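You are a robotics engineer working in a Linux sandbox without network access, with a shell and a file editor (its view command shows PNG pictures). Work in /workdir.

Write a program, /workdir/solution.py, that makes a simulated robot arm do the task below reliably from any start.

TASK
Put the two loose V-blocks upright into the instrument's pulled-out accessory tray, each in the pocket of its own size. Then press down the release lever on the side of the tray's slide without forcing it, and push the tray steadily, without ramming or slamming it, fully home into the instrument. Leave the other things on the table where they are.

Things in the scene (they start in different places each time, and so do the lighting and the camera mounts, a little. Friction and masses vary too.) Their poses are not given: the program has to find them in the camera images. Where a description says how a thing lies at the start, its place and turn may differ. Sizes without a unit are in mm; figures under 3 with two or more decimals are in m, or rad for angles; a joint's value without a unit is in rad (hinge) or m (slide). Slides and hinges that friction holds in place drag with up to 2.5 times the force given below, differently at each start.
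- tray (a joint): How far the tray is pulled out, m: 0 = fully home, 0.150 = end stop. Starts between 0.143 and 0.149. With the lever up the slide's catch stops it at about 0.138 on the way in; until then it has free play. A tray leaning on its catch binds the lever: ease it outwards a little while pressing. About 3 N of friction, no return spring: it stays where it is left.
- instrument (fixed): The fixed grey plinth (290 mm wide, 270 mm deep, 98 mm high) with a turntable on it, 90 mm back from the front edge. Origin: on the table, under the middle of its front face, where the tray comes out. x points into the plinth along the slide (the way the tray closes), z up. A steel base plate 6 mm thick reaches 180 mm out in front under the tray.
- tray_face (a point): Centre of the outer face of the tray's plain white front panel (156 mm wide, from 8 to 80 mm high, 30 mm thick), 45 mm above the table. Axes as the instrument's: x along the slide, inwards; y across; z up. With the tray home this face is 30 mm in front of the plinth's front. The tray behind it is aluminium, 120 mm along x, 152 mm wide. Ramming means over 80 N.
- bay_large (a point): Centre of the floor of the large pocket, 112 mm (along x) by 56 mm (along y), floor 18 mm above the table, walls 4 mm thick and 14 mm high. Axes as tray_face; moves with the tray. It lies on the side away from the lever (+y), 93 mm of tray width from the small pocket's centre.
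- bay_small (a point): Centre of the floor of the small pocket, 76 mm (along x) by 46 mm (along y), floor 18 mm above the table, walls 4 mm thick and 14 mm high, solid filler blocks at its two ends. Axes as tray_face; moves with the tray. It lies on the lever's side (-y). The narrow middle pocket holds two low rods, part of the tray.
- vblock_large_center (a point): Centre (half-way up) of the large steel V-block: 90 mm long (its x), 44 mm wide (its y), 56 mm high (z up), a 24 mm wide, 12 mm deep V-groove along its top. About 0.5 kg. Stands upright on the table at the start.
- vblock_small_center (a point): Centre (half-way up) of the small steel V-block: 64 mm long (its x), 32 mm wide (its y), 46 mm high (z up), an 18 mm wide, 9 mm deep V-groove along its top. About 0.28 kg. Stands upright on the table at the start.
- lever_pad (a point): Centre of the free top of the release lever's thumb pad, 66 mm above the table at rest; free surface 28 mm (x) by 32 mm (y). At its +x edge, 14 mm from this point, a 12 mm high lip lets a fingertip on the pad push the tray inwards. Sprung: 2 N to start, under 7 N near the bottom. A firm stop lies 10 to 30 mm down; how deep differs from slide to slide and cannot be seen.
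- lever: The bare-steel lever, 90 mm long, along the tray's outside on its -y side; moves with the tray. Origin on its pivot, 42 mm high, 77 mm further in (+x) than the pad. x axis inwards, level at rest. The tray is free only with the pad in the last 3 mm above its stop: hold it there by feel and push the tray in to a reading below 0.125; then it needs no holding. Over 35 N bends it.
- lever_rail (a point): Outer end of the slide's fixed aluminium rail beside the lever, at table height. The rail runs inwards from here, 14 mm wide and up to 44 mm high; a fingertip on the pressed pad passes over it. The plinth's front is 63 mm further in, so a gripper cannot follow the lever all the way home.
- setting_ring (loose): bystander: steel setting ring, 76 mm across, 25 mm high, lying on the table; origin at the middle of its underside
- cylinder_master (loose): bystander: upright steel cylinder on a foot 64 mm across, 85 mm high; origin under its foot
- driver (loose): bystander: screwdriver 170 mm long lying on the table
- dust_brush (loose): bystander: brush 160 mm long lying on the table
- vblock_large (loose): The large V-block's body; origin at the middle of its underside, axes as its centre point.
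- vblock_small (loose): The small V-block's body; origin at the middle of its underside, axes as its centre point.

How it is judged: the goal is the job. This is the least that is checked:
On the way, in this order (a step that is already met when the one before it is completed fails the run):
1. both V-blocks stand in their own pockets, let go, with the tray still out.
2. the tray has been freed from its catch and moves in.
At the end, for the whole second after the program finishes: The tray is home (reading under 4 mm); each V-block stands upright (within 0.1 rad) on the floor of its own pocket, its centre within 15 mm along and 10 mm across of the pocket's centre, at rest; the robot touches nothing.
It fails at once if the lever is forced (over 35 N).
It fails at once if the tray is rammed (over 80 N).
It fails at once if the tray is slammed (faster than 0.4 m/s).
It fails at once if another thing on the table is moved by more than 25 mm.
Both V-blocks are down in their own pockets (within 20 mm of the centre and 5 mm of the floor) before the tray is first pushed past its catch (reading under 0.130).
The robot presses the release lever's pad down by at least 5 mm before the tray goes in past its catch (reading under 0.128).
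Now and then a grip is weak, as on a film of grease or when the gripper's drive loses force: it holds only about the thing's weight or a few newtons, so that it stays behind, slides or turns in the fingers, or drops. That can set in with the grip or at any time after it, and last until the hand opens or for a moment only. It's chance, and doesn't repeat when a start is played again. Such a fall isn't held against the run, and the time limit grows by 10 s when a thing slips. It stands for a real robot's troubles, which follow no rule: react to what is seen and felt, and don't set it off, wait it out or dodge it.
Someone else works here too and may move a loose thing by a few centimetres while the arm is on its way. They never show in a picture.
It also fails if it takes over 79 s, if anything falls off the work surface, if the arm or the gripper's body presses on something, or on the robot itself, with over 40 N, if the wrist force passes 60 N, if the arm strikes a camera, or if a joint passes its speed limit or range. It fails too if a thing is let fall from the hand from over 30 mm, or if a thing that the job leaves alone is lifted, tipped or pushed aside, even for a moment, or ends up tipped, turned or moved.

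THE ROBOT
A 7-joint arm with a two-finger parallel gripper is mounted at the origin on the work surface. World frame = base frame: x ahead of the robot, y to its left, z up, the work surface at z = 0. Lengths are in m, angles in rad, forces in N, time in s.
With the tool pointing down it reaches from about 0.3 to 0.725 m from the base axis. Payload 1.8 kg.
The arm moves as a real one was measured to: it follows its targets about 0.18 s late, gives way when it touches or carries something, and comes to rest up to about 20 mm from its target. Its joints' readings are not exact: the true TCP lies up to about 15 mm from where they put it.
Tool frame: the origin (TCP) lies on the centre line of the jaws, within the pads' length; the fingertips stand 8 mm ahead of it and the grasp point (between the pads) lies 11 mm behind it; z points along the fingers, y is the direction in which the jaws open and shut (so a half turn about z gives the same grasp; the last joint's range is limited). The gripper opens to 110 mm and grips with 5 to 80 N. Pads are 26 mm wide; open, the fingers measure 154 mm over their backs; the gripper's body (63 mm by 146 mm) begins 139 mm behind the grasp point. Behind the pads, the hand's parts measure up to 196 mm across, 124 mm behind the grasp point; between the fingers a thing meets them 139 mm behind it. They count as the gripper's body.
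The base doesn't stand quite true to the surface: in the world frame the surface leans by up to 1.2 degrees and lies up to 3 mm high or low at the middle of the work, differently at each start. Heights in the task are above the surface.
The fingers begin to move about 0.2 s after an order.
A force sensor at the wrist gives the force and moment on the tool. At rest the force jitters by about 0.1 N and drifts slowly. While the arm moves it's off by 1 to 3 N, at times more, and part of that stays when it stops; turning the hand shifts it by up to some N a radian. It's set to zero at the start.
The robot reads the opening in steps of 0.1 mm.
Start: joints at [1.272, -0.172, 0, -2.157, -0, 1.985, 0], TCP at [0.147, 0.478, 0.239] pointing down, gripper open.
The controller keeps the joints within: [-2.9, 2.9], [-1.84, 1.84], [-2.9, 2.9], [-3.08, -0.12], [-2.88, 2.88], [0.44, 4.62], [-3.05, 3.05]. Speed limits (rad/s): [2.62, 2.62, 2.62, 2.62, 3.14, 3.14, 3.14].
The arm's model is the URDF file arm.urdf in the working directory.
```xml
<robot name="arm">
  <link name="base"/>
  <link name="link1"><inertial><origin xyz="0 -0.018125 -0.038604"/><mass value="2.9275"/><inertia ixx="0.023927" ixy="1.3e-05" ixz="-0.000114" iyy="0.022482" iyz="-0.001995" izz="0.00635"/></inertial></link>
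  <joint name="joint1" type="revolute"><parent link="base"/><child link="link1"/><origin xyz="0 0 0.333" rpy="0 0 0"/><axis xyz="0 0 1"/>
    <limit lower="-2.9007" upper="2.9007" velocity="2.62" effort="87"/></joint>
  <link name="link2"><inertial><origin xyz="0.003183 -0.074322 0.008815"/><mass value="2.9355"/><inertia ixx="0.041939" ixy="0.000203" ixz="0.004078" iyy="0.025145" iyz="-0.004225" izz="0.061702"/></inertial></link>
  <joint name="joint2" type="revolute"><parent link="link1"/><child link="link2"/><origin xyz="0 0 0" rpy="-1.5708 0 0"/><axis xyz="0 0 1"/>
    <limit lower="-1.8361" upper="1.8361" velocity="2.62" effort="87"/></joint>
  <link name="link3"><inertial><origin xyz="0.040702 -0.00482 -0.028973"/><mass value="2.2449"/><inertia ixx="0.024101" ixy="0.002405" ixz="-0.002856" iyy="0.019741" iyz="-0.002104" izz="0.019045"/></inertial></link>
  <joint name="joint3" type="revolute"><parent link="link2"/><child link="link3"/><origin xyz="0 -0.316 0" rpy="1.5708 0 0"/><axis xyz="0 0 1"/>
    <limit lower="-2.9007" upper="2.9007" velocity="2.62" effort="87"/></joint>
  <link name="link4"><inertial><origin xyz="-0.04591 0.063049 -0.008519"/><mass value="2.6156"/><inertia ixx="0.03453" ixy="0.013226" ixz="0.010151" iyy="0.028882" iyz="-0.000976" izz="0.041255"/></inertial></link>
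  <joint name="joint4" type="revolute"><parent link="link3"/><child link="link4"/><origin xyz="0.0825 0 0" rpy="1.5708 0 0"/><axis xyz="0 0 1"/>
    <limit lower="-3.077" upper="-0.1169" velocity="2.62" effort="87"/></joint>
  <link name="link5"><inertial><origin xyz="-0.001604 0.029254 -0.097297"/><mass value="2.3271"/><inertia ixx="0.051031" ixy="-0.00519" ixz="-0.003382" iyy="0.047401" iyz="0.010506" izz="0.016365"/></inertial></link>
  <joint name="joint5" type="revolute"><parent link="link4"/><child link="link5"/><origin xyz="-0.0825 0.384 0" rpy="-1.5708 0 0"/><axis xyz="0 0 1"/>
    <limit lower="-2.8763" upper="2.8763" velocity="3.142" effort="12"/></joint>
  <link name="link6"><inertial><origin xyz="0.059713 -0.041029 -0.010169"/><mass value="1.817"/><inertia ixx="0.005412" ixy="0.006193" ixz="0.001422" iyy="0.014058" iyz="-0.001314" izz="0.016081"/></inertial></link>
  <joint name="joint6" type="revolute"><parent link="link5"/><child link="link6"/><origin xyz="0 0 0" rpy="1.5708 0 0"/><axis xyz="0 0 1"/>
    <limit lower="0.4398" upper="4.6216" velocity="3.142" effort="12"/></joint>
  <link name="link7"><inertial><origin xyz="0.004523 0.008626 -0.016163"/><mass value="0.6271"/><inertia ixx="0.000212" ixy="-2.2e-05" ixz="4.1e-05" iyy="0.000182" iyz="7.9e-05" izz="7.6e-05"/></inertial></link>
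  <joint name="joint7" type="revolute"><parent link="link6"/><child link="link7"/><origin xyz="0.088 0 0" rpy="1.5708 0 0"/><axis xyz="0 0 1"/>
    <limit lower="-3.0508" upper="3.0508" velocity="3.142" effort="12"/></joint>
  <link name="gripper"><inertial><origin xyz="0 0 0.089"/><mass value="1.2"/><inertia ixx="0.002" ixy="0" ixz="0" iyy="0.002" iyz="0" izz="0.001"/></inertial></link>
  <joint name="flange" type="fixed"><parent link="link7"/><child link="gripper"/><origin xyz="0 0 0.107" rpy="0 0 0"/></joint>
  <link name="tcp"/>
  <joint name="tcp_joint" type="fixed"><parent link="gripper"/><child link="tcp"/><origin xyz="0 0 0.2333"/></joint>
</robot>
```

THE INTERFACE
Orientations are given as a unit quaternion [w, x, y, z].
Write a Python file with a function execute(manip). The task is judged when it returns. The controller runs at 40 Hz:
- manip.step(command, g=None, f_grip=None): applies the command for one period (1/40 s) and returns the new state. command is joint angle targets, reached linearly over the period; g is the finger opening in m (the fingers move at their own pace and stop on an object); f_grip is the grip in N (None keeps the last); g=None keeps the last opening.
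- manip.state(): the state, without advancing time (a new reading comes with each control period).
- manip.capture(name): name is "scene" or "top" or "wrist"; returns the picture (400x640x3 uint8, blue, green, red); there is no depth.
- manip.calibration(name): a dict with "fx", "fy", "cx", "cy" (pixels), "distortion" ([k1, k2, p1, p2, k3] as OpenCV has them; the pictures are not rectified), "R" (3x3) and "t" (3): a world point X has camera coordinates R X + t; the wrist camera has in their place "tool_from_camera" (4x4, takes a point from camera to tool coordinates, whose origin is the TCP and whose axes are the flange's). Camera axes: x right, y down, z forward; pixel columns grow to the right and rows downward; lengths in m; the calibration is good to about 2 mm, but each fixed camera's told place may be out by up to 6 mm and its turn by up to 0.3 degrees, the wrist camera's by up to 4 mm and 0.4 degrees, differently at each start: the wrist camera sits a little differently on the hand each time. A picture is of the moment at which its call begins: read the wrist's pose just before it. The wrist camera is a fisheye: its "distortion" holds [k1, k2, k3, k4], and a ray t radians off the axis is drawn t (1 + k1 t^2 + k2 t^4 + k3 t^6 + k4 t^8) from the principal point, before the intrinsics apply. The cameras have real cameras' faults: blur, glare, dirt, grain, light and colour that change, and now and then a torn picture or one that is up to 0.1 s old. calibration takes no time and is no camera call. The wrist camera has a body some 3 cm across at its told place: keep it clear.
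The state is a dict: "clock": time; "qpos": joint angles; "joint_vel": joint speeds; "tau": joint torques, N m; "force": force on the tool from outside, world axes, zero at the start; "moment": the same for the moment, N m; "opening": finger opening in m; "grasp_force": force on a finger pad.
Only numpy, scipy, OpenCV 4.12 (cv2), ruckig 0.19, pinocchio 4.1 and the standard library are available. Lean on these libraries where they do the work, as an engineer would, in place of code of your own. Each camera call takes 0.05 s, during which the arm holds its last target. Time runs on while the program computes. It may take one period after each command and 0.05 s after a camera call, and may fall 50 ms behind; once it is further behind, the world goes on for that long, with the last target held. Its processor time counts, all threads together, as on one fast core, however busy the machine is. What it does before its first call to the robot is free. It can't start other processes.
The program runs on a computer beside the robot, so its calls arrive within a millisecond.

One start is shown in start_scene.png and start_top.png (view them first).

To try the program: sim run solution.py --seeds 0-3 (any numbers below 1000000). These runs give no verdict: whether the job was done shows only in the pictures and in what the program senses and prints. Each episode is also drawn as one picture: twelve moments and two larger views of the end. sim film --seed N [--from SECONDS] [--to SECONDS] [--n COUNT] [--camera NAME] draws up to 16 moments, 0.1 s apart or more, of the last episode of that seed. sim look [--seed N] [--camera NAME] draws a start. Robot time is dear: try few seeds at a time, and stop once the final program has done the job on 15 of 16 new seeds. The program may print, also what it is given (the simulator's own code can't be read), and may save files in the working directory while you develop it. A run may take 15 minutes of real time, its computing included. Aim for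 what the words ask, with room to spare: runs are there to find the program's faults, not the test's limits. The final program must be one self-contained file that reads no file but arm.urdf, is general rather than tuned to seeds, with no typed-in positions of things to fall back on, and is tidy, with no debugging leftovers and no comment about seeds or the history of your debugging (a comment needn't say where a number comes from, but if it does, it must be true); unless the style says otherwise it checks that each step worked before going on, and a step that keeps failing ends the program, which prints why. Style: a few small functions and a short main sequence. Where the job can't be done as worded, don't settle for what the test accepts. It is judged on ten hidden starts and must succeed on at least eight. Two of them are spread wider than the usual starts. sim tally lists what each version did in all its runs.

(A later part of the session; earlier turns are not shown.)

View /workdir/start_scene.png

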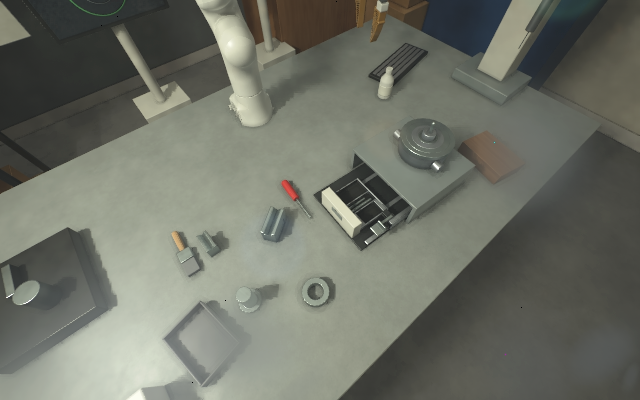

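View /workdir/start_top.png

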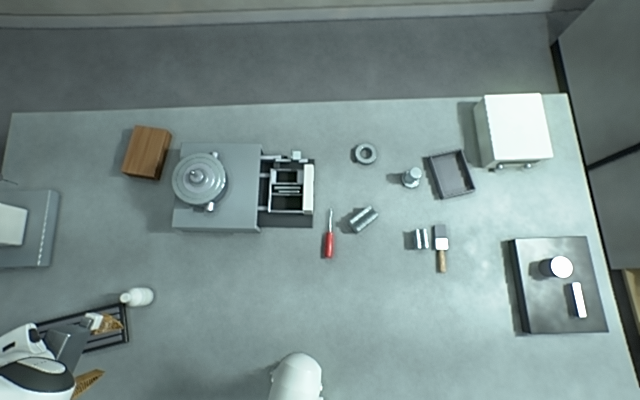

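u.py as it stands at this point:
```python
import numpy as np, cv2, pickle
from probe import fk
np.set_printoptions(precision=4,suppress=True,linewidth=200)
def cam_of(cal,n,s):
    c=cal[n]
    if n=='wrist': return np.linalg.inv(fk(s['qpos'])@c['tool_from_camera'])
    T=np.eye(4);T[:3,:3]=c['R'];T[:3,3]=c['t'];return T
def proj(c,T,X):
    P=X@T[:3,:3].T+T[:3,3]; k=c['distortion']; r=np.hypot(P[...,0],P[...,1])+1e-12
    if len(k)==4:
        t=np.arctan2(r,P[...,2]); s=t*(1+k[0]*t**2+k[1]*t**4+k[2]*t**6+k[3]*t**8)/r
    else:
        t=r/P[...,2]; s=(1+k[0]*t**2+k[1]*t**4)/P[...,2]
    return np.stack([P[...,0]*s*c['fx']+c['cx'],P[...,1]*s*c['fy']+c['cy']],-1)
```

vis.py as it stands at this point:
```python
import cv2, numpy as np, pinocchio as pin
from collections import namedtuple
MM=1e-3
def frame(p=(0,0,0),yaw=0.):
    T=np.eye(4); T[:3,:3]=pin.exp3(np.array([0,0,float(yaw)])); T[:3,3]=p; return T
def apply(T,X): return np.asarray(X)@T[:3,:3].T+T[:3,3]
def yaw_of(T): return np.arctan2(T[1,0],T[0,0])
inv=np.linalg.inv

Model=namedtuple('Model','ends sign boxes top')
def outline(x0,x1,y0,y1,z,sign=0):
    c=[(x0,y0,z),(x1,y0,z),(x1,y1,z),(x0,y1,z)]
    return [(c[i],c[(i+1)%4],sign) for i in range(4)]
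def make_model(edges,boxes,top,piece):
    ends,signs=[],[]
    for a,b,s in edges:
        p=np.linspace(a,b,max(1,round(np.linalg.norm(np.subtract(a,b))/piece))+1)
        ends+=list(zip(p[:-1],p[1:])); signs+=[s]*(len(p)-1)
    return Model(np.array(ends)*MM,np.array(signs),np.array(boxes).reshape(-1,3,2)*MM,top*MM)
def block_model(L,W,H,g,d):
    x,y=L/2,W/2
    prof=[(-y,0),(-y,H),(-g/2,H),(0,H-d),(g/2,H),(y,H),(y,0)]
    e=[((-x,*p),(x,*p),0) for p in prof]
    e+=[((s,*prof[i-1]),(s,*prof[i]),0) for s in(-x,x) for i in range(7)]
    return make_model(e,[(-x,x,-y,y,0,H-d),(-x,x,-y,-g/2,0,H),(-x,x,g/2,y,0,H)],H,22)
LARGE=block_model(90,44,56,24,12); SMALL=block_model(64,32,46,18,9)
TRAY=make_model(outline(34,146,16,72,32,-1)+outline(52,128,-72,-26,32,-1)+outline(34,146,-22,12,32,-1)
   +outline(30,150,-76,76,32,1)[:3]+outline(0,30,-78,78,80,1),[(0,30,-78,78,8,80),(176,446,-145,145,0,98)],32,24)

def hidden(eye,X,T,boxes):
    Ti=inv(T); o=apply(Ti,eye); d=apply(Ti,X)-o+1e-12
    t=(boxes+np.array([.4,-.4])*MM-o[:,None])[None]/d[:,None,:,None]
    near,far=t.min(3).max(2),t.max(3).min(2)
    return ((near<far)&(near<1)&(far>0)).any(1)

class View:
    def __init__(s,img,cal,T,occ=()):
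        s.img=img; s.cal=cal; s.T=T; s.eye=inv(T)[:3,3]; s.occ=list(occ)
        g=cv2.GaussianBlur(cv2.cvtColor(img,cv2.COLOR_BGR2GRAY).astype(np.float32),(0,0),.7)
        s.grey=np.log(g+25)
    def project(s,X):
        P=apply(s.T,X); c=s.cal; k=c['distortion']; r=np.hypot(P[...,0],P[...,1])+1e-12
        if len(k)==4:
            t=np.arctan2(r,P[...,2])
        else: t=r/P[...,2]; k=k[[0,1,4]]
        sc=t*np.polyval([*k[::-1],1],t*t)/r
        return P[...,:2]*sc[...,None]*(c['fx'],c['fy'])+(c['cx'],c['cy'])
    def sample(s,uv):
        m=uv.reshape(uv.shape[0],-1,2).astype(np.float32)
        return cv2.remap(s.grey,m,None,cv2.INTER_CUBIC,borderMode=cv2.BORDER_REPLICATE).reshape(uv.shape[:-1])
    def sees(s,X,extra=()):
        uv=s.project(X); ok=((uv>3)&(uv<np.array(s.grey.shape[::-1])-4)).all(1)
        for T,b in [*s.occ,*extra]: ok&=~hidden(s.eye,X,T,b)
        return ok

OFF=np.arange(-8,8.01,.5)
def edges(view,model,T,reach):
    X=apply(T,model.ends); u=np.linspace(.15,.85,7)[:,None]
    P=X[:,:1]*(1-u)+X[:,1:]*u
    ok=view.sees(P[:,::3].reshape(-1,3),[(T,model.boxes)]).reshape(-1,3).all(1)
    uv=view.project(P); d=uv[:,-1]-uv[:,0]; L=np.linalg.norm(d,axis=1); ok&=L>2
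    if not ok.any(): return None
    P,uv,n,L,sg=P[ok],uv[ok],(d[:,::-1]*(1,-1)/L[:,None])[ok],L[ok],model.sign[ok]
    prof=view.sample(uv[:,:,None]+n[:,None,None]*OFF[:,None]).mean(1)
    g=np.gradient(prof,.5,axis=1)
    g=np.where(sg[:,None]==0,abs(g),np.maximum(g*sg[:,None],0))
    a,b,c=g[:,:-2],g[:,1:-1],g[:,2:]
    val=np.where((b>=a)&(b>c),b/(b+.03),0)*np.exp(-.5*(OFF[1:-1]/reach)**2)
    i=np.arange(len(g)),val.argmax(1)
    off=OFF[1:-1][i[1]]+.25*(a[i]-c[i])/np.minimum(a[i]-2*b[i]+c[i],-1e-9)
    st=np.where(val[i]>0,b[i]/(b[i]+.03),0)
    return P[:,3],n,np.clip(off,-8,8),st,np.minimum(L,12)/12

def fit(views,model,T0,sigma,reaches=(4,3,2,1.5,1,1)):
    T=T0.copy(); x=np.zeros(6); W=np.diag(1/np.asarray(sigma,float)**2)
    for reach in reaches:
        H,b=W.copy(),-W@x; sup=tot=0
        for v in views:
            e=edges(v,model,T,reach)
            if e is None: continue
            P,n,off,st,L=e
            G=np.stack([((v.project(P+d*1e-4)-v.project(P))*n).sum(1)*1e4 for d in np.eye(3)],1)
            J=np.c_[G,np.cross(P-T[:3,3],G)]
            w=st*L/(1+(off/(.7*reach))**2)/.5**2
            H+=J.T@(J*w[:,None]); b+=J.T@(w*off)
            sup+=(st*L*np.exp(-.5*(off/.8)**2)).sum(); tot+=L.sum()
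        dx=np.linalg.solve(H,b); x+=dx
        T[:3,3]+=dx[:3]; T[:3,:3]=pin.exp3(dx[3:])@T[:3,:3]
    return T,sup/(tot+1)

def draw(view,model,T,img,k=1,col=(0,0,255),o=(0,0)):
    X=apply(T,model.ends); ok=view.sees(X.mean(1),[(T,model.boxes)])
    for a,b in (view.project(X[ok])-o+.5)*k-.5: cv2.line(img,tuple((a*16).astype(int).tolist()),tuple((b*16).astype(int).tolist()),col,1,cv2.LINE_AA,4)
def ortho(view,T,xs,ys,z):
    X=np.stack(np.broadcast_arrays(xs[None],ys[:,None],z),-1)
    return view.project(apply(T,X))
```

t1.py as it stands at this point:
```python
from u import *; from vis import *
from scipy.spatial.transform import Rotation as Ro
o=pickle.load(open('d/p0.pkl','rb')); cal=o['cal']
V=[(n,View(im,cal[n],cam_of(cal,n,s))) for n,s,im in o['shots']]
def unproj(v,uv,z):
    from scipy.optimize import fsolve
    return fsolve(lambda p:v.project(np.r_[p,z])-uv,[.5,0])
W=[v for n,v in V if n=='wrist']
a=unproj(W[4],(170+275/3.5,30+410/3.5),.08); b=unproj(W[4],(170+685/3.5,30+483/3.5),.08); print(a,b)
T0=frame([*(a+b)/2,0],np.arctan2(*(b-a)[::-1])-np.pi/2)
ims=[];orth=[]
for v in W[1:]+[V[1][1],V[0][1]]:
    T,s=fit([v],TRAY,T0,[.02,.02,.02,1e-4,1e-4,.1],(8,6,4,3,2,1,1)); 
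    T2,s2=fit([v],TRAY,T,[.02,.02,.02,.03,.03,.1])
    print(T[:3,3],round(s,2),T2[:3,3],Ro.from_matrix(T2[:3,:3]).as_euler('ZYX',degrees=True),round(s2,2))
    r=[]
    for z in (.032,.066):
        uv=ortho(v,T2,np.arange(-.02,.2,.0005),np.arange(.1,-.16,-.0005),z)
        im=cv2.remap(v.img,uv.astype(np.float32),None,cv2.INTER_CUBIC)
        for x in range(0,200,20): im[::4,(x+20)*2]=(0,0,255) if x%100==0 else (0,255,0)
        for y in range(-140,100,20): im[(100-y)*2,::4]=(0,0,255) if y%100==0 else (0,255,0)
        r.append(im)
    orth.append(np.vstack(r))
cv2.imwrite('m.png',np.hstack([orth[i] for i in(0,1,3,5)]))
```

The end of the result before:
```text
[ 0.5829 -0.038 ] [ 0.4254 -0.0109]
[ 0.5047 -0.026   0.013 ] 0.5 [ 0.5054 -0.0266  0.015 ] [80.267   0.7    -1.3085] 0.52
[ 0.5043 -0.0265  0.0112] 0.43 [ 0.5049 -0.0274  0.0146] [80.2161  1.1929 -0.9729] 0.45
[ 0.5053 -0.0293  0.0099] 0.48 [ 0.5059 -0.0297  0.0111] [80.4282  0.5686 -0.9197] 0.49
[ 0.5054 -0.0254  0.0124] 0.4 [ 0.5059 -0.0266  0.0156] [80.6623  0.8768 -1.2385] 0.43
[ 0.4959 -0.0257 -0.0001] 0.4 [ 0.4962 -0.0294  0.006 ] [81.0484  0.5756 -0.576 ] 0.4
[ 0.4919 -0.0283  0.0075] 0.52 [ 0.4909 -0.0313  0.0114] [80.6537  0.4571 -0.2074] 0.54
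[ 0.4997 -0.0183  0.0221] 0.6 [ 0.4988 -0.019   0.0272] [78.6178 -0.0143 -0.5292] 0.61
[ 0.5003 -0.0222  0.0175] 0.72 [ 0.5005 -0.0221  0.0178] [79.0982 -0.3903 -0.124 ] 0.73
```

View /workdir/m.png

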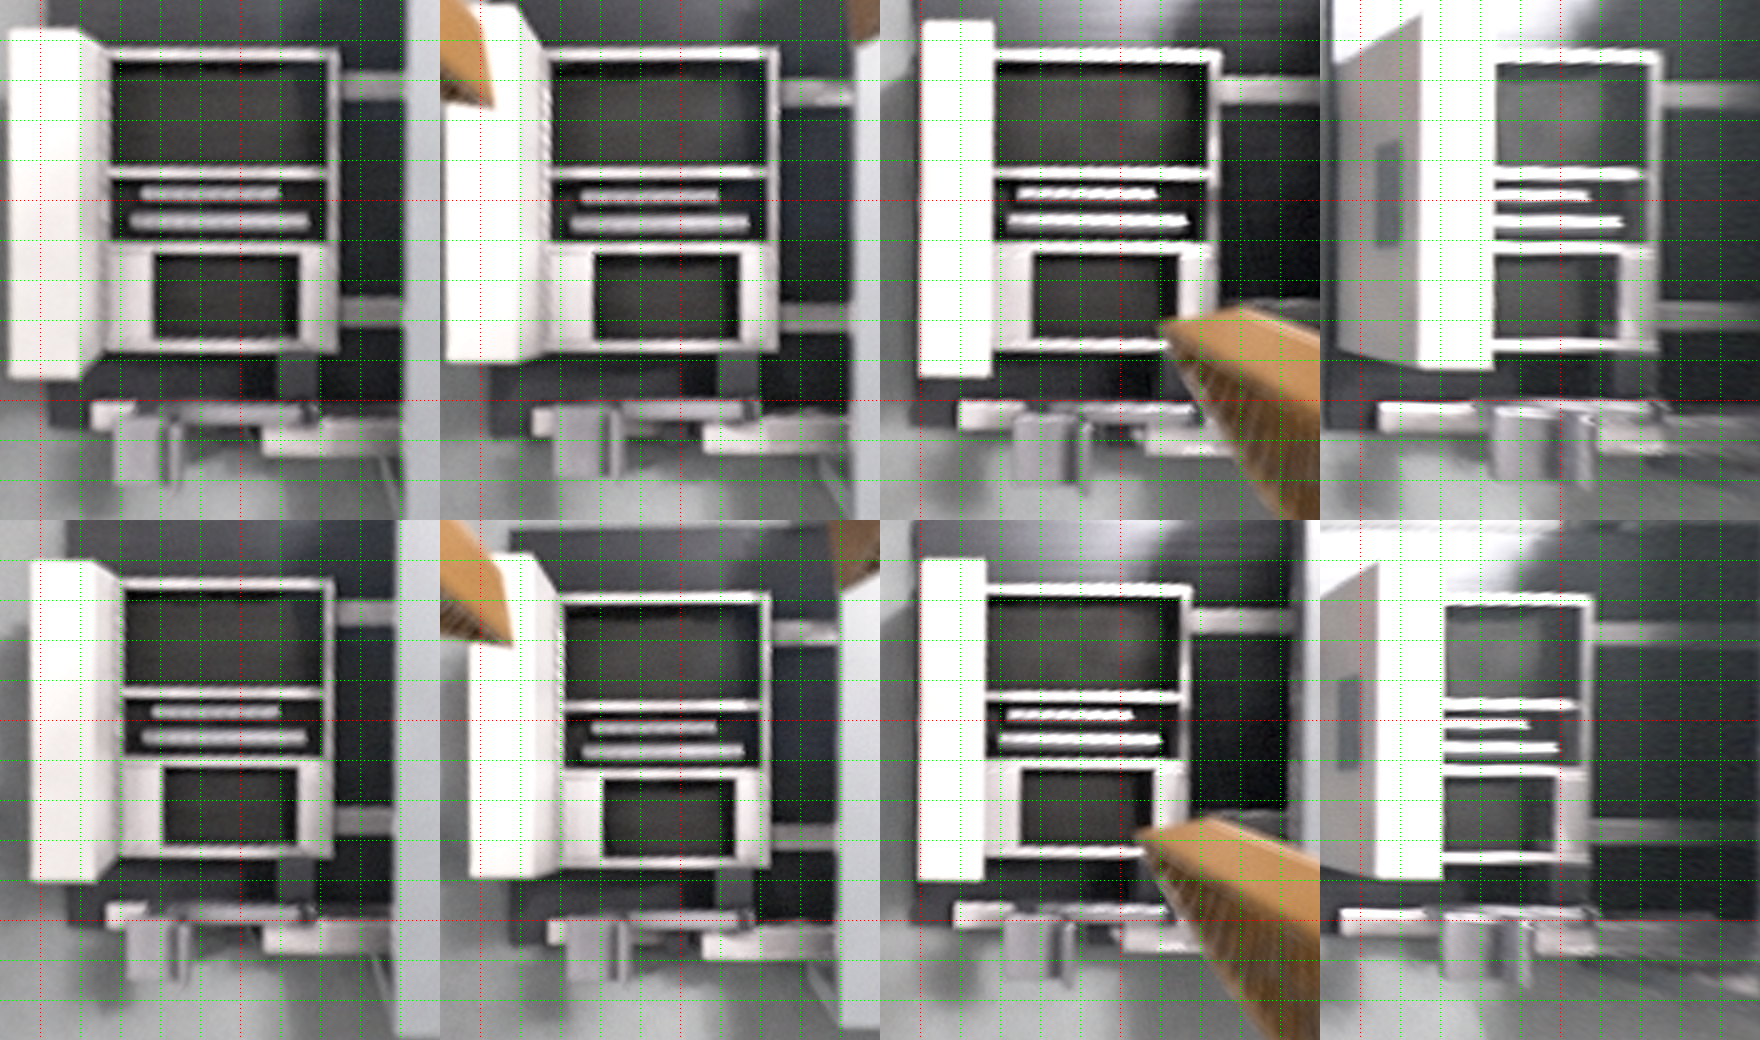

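```bash
cd /workdir; python3 - <<'E'
s=open('vis.py').read()
s=s.replace("s.grey=np.log(g+25)","s.grey=g")
s=s.replace("""    g=np.gradient(prof,.5,axis=1)
    g=np.where(sg[:,None]==0,abs(g),np.maximum(g*sg[:,None],0))
""","""    g0=np.gradient(prof,.5,axis=1)/(prof.mean(1,keepdims=True)+25)
    g=np.where(sg[:,None]==0,abs(g0),np.maximum(g0*sg[:,None],0))
""")
s=s.replace("st,np.minimum(L,12)/12","st,np.minimum(L,12)/12,-np.sign(g0[:,1:-1][i])*st")
s=s.replace("x=np.zeros(6); W=np.diag(1/np.asarray(sigma,float)**2)","x=np.zeros(7); W=np.diag(1/np.r_[sigma,.4]**2)")
s=s.replace("P,n,off,st,L=e","P,n,off,st,L,dark=e; off=off-x[6]*dark")
s=s.replace("np.cross(P-T[:3,3],G)]","np.cross(P-T[:3,3],G),dark]").replace("exp3(dx[3:])","exp3(dx[3:6])")
s=s.replace("    return T,sup","    fit.bloom=x[6]; fit.cov=inv(H)\n    return T,sup")
open('vis.py','w').write(s)
E
sed -i 's/round(s2,2))/round(s2,2),round(fit.bloom,2),np.sqrt(np.diag(fit.cov)))/' t1.py; python3 t1.py
```

View /workdir/m.png

```text
[ 0.5829 -0.038 ] [ 0.4254 -0.0109]
[ 0.5046 -0.0274  0.0075] 0.82 [ 0.505  -0.0277  0.0082] [80.1279  0.3674 -0.7188] 0.83 0.58 [0.0006 0.0005 0.0016 0.0114 0.013  0.0041 0.081 ]
[ 0.5034 -0.0277  0.0072] 0.79 [ 0.5039 -0.028   0.0087] [80.2248  0.5878 -0.7039] 0.79 0.63 [0.0005 0.0004 0.0014 0.0104 0.0097 0.0034 0.0788]
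[ 0.5053 -0.0309  0.0065] 0.81 [ 0.5055 -0.0315  0.008 ] [80.2696  0.8674 -0.4926] 0.82 0.56 [0.0005 0.0004 0.0013 0.0113 0.0106 0.0037 0.0783]
[ 0.5051 -0.0248  0.0066] 0.82 [ 0.5052 -0.0252  0.0077] [80.2734  0.2804 -0.5938] 0.82 0.77 [0.0004 0.0005 0.0013 0.0061 0.0102 0.003  0.0805]
[ 0.4937 -0.0276  0.0021] 0.69 [ 0.4933 -0.0271  0.0012] [80.5972 -0.1517  0.3371] 0.69 0.82 [0.0006 0.0012 0.0021 0.0067 0.0103 0.0048 0.0992]
[ 0.491  -0.0245  0.0026] 0.76 [ 0.4908 -0.0248  0.0029] [80.6045  0.2139  0.6109] 0.78 0.71 [0.0006 0.0017 0.0021 0.0057 0.0084 0.0058 0.1061]
[ 0.5034 -0.0166  0.004 ] 0.8 [ 0.504  -0.0162  0.0023] [78.5465 -0.2592 -0.6223] 0.8 0.51 [0.0022 0.0018 0.0088 0.0164 0.0219 0.0094 0.1188]
[ 0.4983 -0.0202  0.0144] 0.78 [ 0.4978 -0.019   0.0126] [78.8539 -0.5636 -0.0891] 0.78 0.25 [0.004  0.0046 0.0083 0.0144 0.0159 0.0119 0.1259]
```

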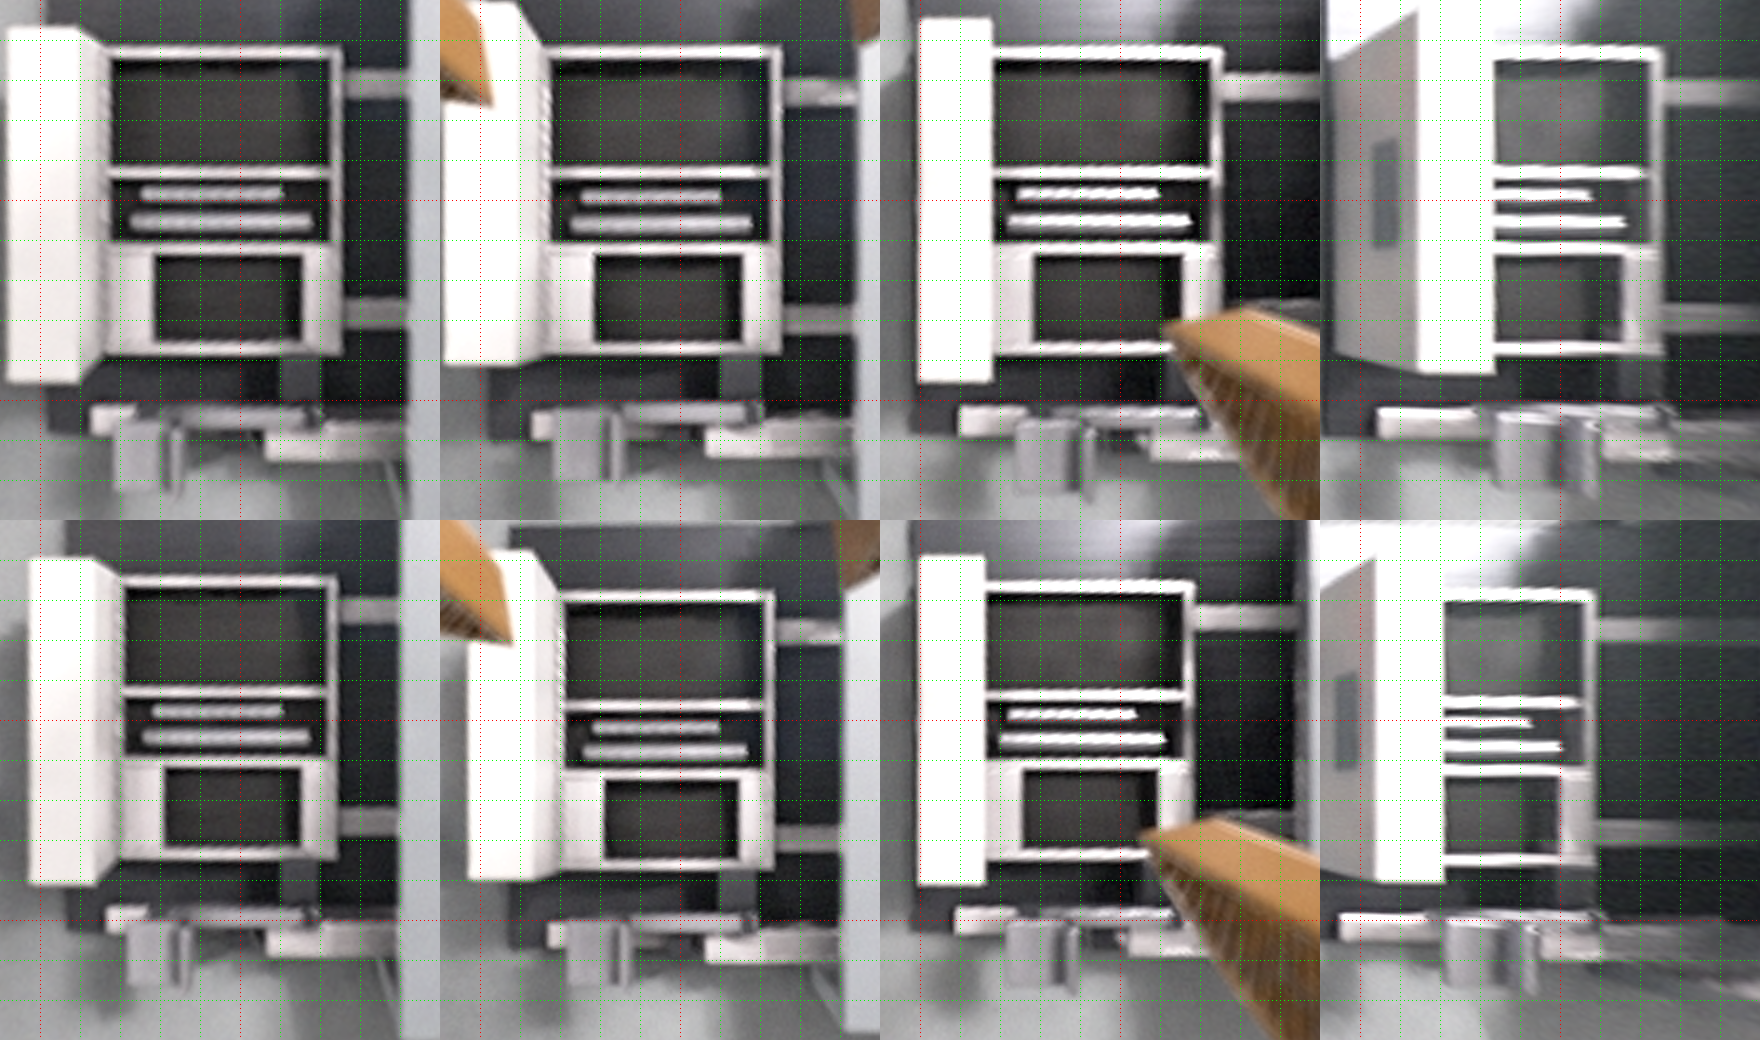

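```bash
cd /workdir; cat >> vis.py <<'E'

def search(view,model,centre,radius,step,turn=np.pi,count=1):
    flat=(model.ends[:,:,2]==model.top).all(1)
    ends,sign=model.ends[flat],model.sign[flat]
    along=ends[:,1]-ends[:,0]; axis=abs(along).argmax(1)
    sign=sign*np.sign(along[:,0]-along[:,1])
    cell=np.round(ends.mean(1)[:,:2]/step).astype(int); pad=abs(cell).max()
    n=int(radius/step); g=np.arange(-n-pad,n+pad+1)*step
    X=np.stack(np.broadcast_arrays(g[None],g[:,None],model.top),-1)
    found=[]
    for yaw in np.arange(0,turn,np.radians(6)):
        T=frame(centre,yaw); uv=view.project(apply(T,X))
        im=np.log(np.maximum(view.sample(uv),0)+25)
        k=int(.012/step)|1
        sl=[cv2.blur(cv2.Sobel(im,-1,0,1,ksize=1),(k,1)),cv2.blur(cv2.Sobel(im,-1,1,0,ksize=1),(1,k))]
        sl=[a/(abs(a)+.1) for a in sl]
        un=[abs(sl[0])-.5*abs(sl[1]),abs(sl[1])-.5*abs(sl[0])]
        score=np.zeros((2*n+1,2*n+1),np.float32)
        for (i,j),a,s,L in zip(cell+pad,axis,sign,np.linalg.norm(along,axis=1)):
            w=np.s_[j:j+2*n+1,i:i+2*n+1]
            score+=np.float32(L*s)*sl[a][w] if s else np.float32(L)*un[a][w]
        for _ in range(count):
            _,best,_,(i,j)=cv2.minMaxLoc(score)
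            found.append((best,T@frame(((i-n)*step,(j-n)*step,0))))
            cv2.circle(score,(i,j),int(.03/step),-9,-1)
    out=[]
    for b,T in sorted(found,key=lambda f:-f[0]):
        if all(np.linalg.norm(T[:3,3]-U[:3,3])>.02 for U in out): out.append(T)
    return out[:count]
E
cat > t2.py <<'E'
from u import *; from vis import *; import time
cv2.setNumThreads(1)
o=pickle.load(open('d/p0.pkl','rb')); cal=o['cal']
ims=[]
for f in ['start_top.png']+[f'pics/look_{i}.png' for i in range(1,7)]:
    v=View(cv2.imread(f),cal['top'],cam_of(cal,'top',None)); t=time.time()
    C=search(v,TRAY,(.5,0,0),.3,.003,2*np.pi,3); t=time.time()-t
    R=[fit([v],TRAY,T,[.02,.02,.005,1e-3,1e-3,.1]) for T in C]
    print(round(t,2),[(T[:3,3].round(3),round(np.degrees(yaw_of(T))),round(s,2)) for T,s in R])
E
python3 t2.py
```

```text
0.45 [(array([ 0.586, -0.073, -0.006]), 88, np.float64(0.74)), (array([0.62 , 0.126, 0.001]), -89, np.float64(0.31)), (array([ 0.669, -0.055,  0.002]), 88, np.float64(0.43))]
0.44 [(array([ 0.489, -0.006, -0.006]), 101, np.float64(0.8)), (array([ 0.538,  0.126, -0.   ]), -169, np.float64(0.34)), (array([ 0.546,  0.192, -0.001]), -78, np.float64(0.35))]
0.44 [(array([ 0.573, -0.045, -0.004]), 85, np.float64(0.81)), (array([ 0.657,  0.073, -0.002]), 176, np.float64(0.38)), (array([0.502, 0.143, 0.001]), -96, np.float64(0.39))]
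0.46 [(array([ 0.619, -0.112, -0.004]), 89, np.float64(0.78)), (array([0.722, 0.065, 0.001]), -94, np.float64(0.33)), (array([ 0.693,  0.012, -0.   ]), -179, np.float64(0.37))]
0.46 [(array([ 0.535, -0.083, -0.006]), 74, np.float64(0.77)), (array([ 0.64 ,  0.013, -0.002]), 164, np.float64(0.4)), (array([0.609, 0.061, 0.001]), -107, np.float64(0.33))]
0.45 [(array([ 0.492, -0.055, -0.003]), 89, np.float64(0.84)), (array([ 0.492, -0.013, -0.001]), 89, np.float64(0.46)), (array([ 0.568,  0.067, -0.002]), 180, np.float64(0.31))]
0.47 [(array([ 0.477, -0.054,  0.   ]), 84, np.float64(0.82)), (array([ 0.473, -0.095, -0.   ]), 85, np.float64(0.51)), (array([ 0.562,  0.062, -0.003]), 175, np.float64(0.42))]
```

```bash
cd /workdir; cat > arm.py <<'E'
import ruckig
from collections import deque
DT=1/40
DOWN=np.diag([1.,-1,-1,1])
def tool(goal): return frame(goal[:3],goal[3])@DOWN
def hand_boxes(opening):
    y=opening/2/MM
    b=[(-10,10,y-1,y+9,-25,10),(-13,13,y-1,y+17,-65,-25),(-17,17,y-1,y+30,-135,-65),(-25,25,y-5,y+48,-160,-125)]
    b+=[(x0,x1,-y1,-y0,z0,z1) for x0,x1,y0,y1,z0,z1 in b]+[(-40,36,-100,100,-230,-145)]
    return np.reshape(b,(-1,3,2))*MM
class Arm:
    KP,KI=.7,4.
    def __init__(s,manip):
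        s.model=pin.buildModelFromUrdf('arm.urdf'); s.data=s.model.createData(); s.tcp=s.model.getFrameId('tcp')
        s.manip=manip; s.state=manip.state(); s.q=np.array(s.state['qpos'])
        s.goal=s.where(); s.past=deque([s.goal]*8,8); s.bias=np.zeros(6); s.log=[]
    def fk(s,q):
        pin.framesForwardKinematics(s.model,s.data,np.asarray(q)); return s.data.oMf[s.tcp].homogeneous.copy()
    def pose(s): return s.fk(s.state['qpos'])
    def where(s):
        T=s.pose(); return np.r_[T[:3,3],yaw_of(T)]
    def step(s,goal,hold=1.):
        s.goal=np.array(goal); s.past.append(s.goal)
        e=gap(tool(s.past[0]),s.pose())
        fast=np.linalg.norm((s.past[-1]-s.past[0])*(1,1,1,.2))/(7*DT)
        gain=hold/(1+(fast/.08)**2)
        s.bias=np.clip(s.bias+s.KI*DT*gain*e,-np.repeat([.03,.08],3),np.repeat([.03,.08],3))
        c=s.bias+s.KP*gain*e
        T=tool(goal); T[:3,3]+=c[:3]; T[:3,:3]=pin.exp3(c[3:])@T[:3,:3]
        q=s.q.copy(); free=[0,1,3,4,5,6]
        for _ in range(3):
            J=pin.computeFrameJacobian(s.model,s.data,q,s.tcp,pin.LOCAL_WORLD_ALIGNED)[:,free]
            q[free]+=np.linalg.solve(J.T@J+1e-4*np.eye(6),J.T@gap(T,s.fk(q)))
        s.q=s.q+np.clip(q-s.q,-2.2*DT,2.2*DT)
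        s.state=s.manip.step(s.q); s.log.append((s.goal,s.bias,s.q,s.state))
    def move(s,goal,speed=.45):
        otg,inp,out=ruckig.Ruckig(4,DT),ruckig.InputParameter(4),ruckig.OutputParameter(4)
        inp.current_position=s.goal; inp.target_position=goal; inp.synchronization=ruckig.Synchronization.Phase
        inp.max_velocity=[speed]*3+[1.8]; inp.max_acceleration=[1.2]*3+[5]; inp.max_jerk=[8]*3+[30]
        while otg.update(inp,out)==ruckig.Result.Working:
            s.step(out.new_position); out.pass_to_input(inp)
        s.step(goal)
    def look(s,name):
        s.state=s.manip.state(); cal=s.manip.calibration(name); T=s.pose()
        img=s.manip.capture(name)
        if name=='wrist': return View(img,cal,inv(T@cal['tool_from_camera']),[(T,hand_boxes(s.state['opening']))])
        C=np.eye(4); C[:3,:3]=cal['R']; C[:3,3]=cal['t']; return View(img,cal,C)
def gap(A,B): return np.r_[A[:3,3]-B[:3,3],pin.log3(A[:3,:3]@B[:3,:3].T)]
E
cat > main2.py <<'E'
import os,pickle
def execute(m):
    k=len([f for f in os.listdir('d') if f.startswith('s')])
    a=Arm(m); shots=[]; a.KP,a.KI=[(.7,4),(1.2,6),(.3,4),(2,8),(1,3),(1.2,6)][k%6]; print(a.KP,a.KI)
    def shot(n):
        v=a.look(n); shots.append((n,v.img,v.cal,v.T,v.occ)); return v
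    v=shot('top'); shot('scene')
    T,s=fit([v],TRAY,search(v,TRAY,(.5,0,0),.3,.003,2*np.pi)[0],[.02,.02,.005,1e-3,1e-3,.1]); print(T[:3,3],yaw_of(T),s)
    y=yaw_of(T)
    def go(g):
        a.move(g); r=[]
        for i in range(32):
            a.step(g)
            if i%6==1: e=gap(tool(g),a.pose()); r.append('%.1f/%.1f'%(np.linalg.norm(e[:3])*1e3,np.linalg.norm(e[3:])*57))
        print(r,a.bias.round(3)); shot('wrist')
    go(np.r_[.42,T[1,3]-.0,.25,0]); go(np.r_[.40,T[1,3]-.17,.22,0]); go(np.r_[.32,T[1,3]-.15,.16,0]); go(np.r_[.45,T[1,3]-.15,.14,0]); go(np.r_[.453,T[1,3]-.147,.14,0.03])
    pickle.dump(dict(shots=shots,log=a.log,T=T),open(f'd/s{k}.pkl','wb'))
E
cat vis.py arm.py main2.py > probe2.py; for s in 1 2 3 4; do sim run probe2.py --seeds $s; done
```

```text
seed 1: ran (10.41 s, 0.38 s of it while the program computed)
  peaks (forces smoothed over 0.04 s; joint_speed as a share of its limit): {'wrist_N': 3.03, 'joint_speed': 0.53}
  printed:
    0.7 4
    [ 0.48457122  0.01244626 -0.00081131] 1.7540537670982335 0.8358981114149808
    ['10.5/0.7', '5.1/0.7', '6.5/0.5', '7.2/0.2', '5.1/0.3', '1.7/0.5'] [-0.001 -0.004  0.005 -0.01  -0.015 -0.004]
    ['8.1/0.8', '7.1/0.1', '4.0/0.9', '4.2/0.9', '4.0/0.6', '3.5/0.5'] [ 0.001 -0.004  0.005 -0.009 -0.001 -0.008]
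    ['3.5/2.5', '10.1/0.6', '7.0/1.1', '4.9/1.3', '1.2/0.4', '3.7/0.4'] [ 0.004 -0.006  0.003 -0.012 -0.005  0.013]
    ['4.9/0.9', '13.1/1.0', '12.9/0.9', '8.3/0.3', '6.9/0.8', '3.9/0.2'] [-0.004 -0.003  0.004 -0.011 -0.003 -0.01 ]
    ['5.5/1.6', '3.1/0.7', '0.1/0.1', '1.7/0.2', '1.3/0.1', '1.2/0.0'] [ 0.005 -0.003  0.005 -0.01  -0.005  0.015]
seed 1 drawn, picture: /workdir/pics/film_2_1.png
1 run
seed 2: ran (10.53 s, 0.38 s of it while the program computed)
  peaks (forces smoothed over 0.04 s; joint_speed as a share of its limit): {'wrist_N': 3.21, 'joint_speed': 0.54}; upsets: ['vblock_large was moved 19 mm at 7.3 s']
  printed:
    1.2 6
    [ 0.57851057 -0.04325665  0.00283451] 1.409922356578548 0.8185328517599465
    ['8.7/0.6', '8.7/0.7', '12.1/0.5', '4.3/0.4', '8.1/1.1', '4.9/0.1'] [ 0.001 -0.     0.002 -0.012 -0.004  0.012]
    ['6.5/0.7', '6.8/0.3', '9.2/1.1', '8.0/0.6', '4.9/0.9', '4.2/0.4'] [-0.003  0.003  0.006 -0.001 -0.     0.009]
    ['1.6/1.8', '13.4/0.5', '5.2/1.9', '12.1/1.4', '4.7/1.1', '11.5/1.8'] [ 0.003  0.003  0.006  0.    -0.013 -0.007]
    ['4.5/0.3', '17.9/0.9', '12.5/1.0', '9.1/1.1', '14.0/1.5', '10.4/0.8'] [ 0.003  0.004 -0.005  0.018  0.005  0.005]
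    ['14.4/1.6', '5.4/0.5', '14.2/1.3', '4.1/0.5', '11.6/0.9', '2.5/0.1'] [-0.003  0.004  0.002  0.015 -0.006 -0.   ]
seed 2 drawn, picture: /workdir/pics/film_3_2.png
1 run
seed 3: ran (10.59 s, 0.37 s of it while the program computed)
  peaks (forces smoothed over 0.04 s; joint_speed as a share of its limit): {'wrist_N': 2.85, 'joint_speed': 0.55}; upsets: ['vblock_large was moved 25 mm at 2.2 s']
  printed:
    0.3 4
    [ 5.97088642e-01 -8.11968786e-02 -2.97514467e-04] 1.6082528305497952 0.7967200468933033
    ['10.8/0.6', '6.8/0.8', '6.3/0.6', '7.2/0.3', '7.8/0.2', '6.5/0.3'] [-0.003 -0.002  0.006 -0.014 -0.012 -0.01 ]
    ['12.9/1.3', '8.0/0.6', '4.6/0.2', '6.3/0.7', '6.4/0.7', '6.3/0.7'] [-0.001 -0.002  0.006 -0.007  0.     0.002]
    ['1.7/2.2', '10.5/1.0', '8.2/0.4', '5.4/0.9', '4.3/1.0', '2.3/0.8'] [ 0.007 -0.004  0.003 -0.008 -0.005  0.016]
    ['4.4/1.2', '10.6/1.0', '12.0/0.8', '10.2/0.2', '7.2/0.3', '3.6/0.3'] [-0.005 -0.     0.007 -0.008 -0.014 -0.012]
    ['7.2/1.6', '5.4/0.7', '3.9/0.2', '2.6/0.2', '0.8/0.2', '1.6/0.2'] [ 0.009 -0.003  0.003 -0.002 -0.013  0.013]
seed 3 drawn, picture: /workdir/pics/film_4_3.png
1 run
seed 4: ran (10.56 s, 0.36 s of it while the program computed)
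  peaks (forces smoothed over 0.04 s; joint_speed as a share of its limit): {'wrist_N': 48.88, 'joint_speed': 0.83}
  printed:
    2 8
    [ 0.53230374 -0.0633729  -0.00199234] 1.3990571393453541 0.8410854452570877
    ['6.8/0.6', '14.2/0.7', '12.7/0.7', '17.9/1.7', '15.3/1.0', '31.0/2.4'] [ 0.006  0.006 -0.003 -0.002  0.007 -0.005]
    ['12.2/0.5', '10.4/0.8', '20.7/0.9', '13.2/1.2', '27.8/1.5', '37.8/1.7'] [ 0.009  0.013 -0.006 -0.     0.018  0.005]
    ['1.9/0.8', '20.8/0.9', '18.5/2.4', '23.2/0.4', '43.7/2.9', '17.1/1.0'] [ 0.021  0.005  0.03  -0.03  -0.044  0.015]
    ['6.7/0.4', '18.0/1.1', '11.6/1.2', '19.3/1.2', '17.8/0.7', '28.4/2.6'] [ 0.001 -0.012 -0.01   0.006  0.008 -0.006]
    ['48.7/1.8', '38.7/1.1', '57.6/5.1', '81.9/2.0', '83.9/6.0', '116.0/7.5'] [-0.019 -0.005 -0.03   0.068  0.08  -0.064]
seed 4 drawn, picture: /workdir/pics/film_5_4.png
1 run
```

```bash
cd /workdir; cat > ident.py <<'E'
from u import *; import pinocchio as pin
M=pin.buildModelFromUrdf('arm.urdf'); D=M.createData(); F=M.getFrameId('tcp')
L=[[(l[2],l[3]) for l in pickle.load(open(f'd/s{k}.pkl','rb'))['log']] for k in range(3)]
L.append(pickle.load(open('d/p0.pkl','rb'))['log'])
L7=M.getFrameId('gripper')
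class Sim:
    def __init__(s,q,p): s.q=np.array(q); s.v=np.zeros(7); s.c=[np.array(q)]*6; s.p=p
    def step(s,c):
        p=s.p; s.c.append(np.array(c)); n=3; h=1/40/n
        Mq=pin.crba(M,D,s.q); Mq=np.triu(Mq)+np.triu(Mq,1).T+np.diag([p[0]]*4+[p[1]]*3)
        J=pin.computeFrameJacobian(M,D,s.q,L7,pin.LOCAL_WORLD_ALIGNED)
        K=J.T@(np.repeat(p[2:4],3)[:,None]*J)+np.diag(p[6:13]); B=J.T@(np.repeat(p[4:6],3)[:,None]*J)+np.diag(p[13:20])
        for i in range(n):
            t=len(s.c)-2+(i+1)/n-p[27]*40; k=int(np.floor(t)); u=t-k; c=s.c[k]*(1-u)+s.c[min(k+1,len(s.c)-1)]*u
            b=Mq@s.v+h*(K@(c-s.q)+p[28:35]); v=s.v
            for _ in range(4): v=np.linalg.solve(Mq+h*B+h*np.diag(p[20:27]/np.maximum(abs(v),1e-3)) if _ else Mq+h*B+h*np.diag(p[20:27]/np.maximum(abs(v),2e-2)),b)
            s.v=v; s.q=s.q+h*v
        return s.q
p0=np.array([.1,.1,750,15,37,2,40,30,50,25,35,25,10,4,6,5,5,3,2,1,.8,.8,.8,.8,.4,.4,.3,.03]+[0]*7,float)
def res(p,k):
    l=L[k][:400]; s=Sim(l[0][1]['qpos'],p); r=[]; t=l[0][1]['clock']-.025
    for c,st in l:
        n=round((st['clock']-t)*40); t=st['clock']
        for _ in range(n-1): s.step(s.c[-1])
        r.append(s.step(c)-st['qpos'])
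    return np.array(r)
def full(x): return np.r_[p0[:28]*np.exp(x[:28]),x[28:]]
def f(x): return np.r_[np.concatenate([res(full(x),k).ravel() for k in (0,1,3)])/.003,x*2]
if __name__=='__main__':
    from scipy.optimize import least_squares; from multiprocessing import Pool
    print([res(p0,k).std(0) for k in range(4)])
    P=Pool(4)
    def jac(x):
        R=P.map(f,[x]+[x+.02*e for e in np.eye(35)]); return (np.array(R[1:])-R[0]).T/.02
    r=least_squares(f,np.zeros(35),jac,max_nfev=18); p=full(r.x); np.save('p.npy',p)
    print(p[:6],p[6:13],p[13:20],p[20:27],p[27],p[28:],sep='\n'); print([res(p,k).std(0) for k in range(4)])
E
OMP_NUM_THREADS=1 python3 ident.py
python3 -c "
from u import *
im=[]
for k in range(3):
    S=pickle.load(open(f'd/s{k}.pkl','rb'))['shots']; im.append(np.hstack([S[i][1] for i in (2,3,4)]))
cv2.imwrite('m.png',np.vstack(im))"
```

View /workdir/m.png

```text
[array([0.0354, 0.0359, 0.0045, 0.0287, 0.0032, 0.0147, 0.0198]), array([0.0376, 0.0404, 0.0045, 0.0323, 0.009 , 0.018 , 0.0194]), array([0.0379, 0.0365, 0.0043, 0.0302, 0.004 , 0.0155, 0.0208]), array([0.0201, 0.0159, 0.0042, 0.0081, 0.0006, 0.013 , 0.0573])]
[  0.3402   0.0406 460.1643  20.9753  39.845    2.9931]
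[36.6722 38.3973 22.8456 37.3729  6.0378 30.8145 17.4665]
[5.3998 9.0383 0.4602 7.7544 2.9586 2.6293 2.4644]
[0.813  1.0581 1.3656 1.0434 1.4004 0.9916 0.4695]
0.07218155366269709
[ 0.0305  1.6526  0.2682 -1.093   0.0734 -0.0618 -0.0156]
[array([0.0018, 0.0028, 0.0016, 0.0023, 0.0003, 0.0013, 0.0021]), array([0.0021, 0.0026, 0.0017, 0.0024, 0.0006, 0.0017, 0.0017]), array([0.0024, 0.0021, 0.0022, 0.0021, 0.0003, 0.0012, 0.0017]), array([0.0014, 0.002 , 0.0011, 0.0017, 0.0001, 0.0013, 0.0108])]
```

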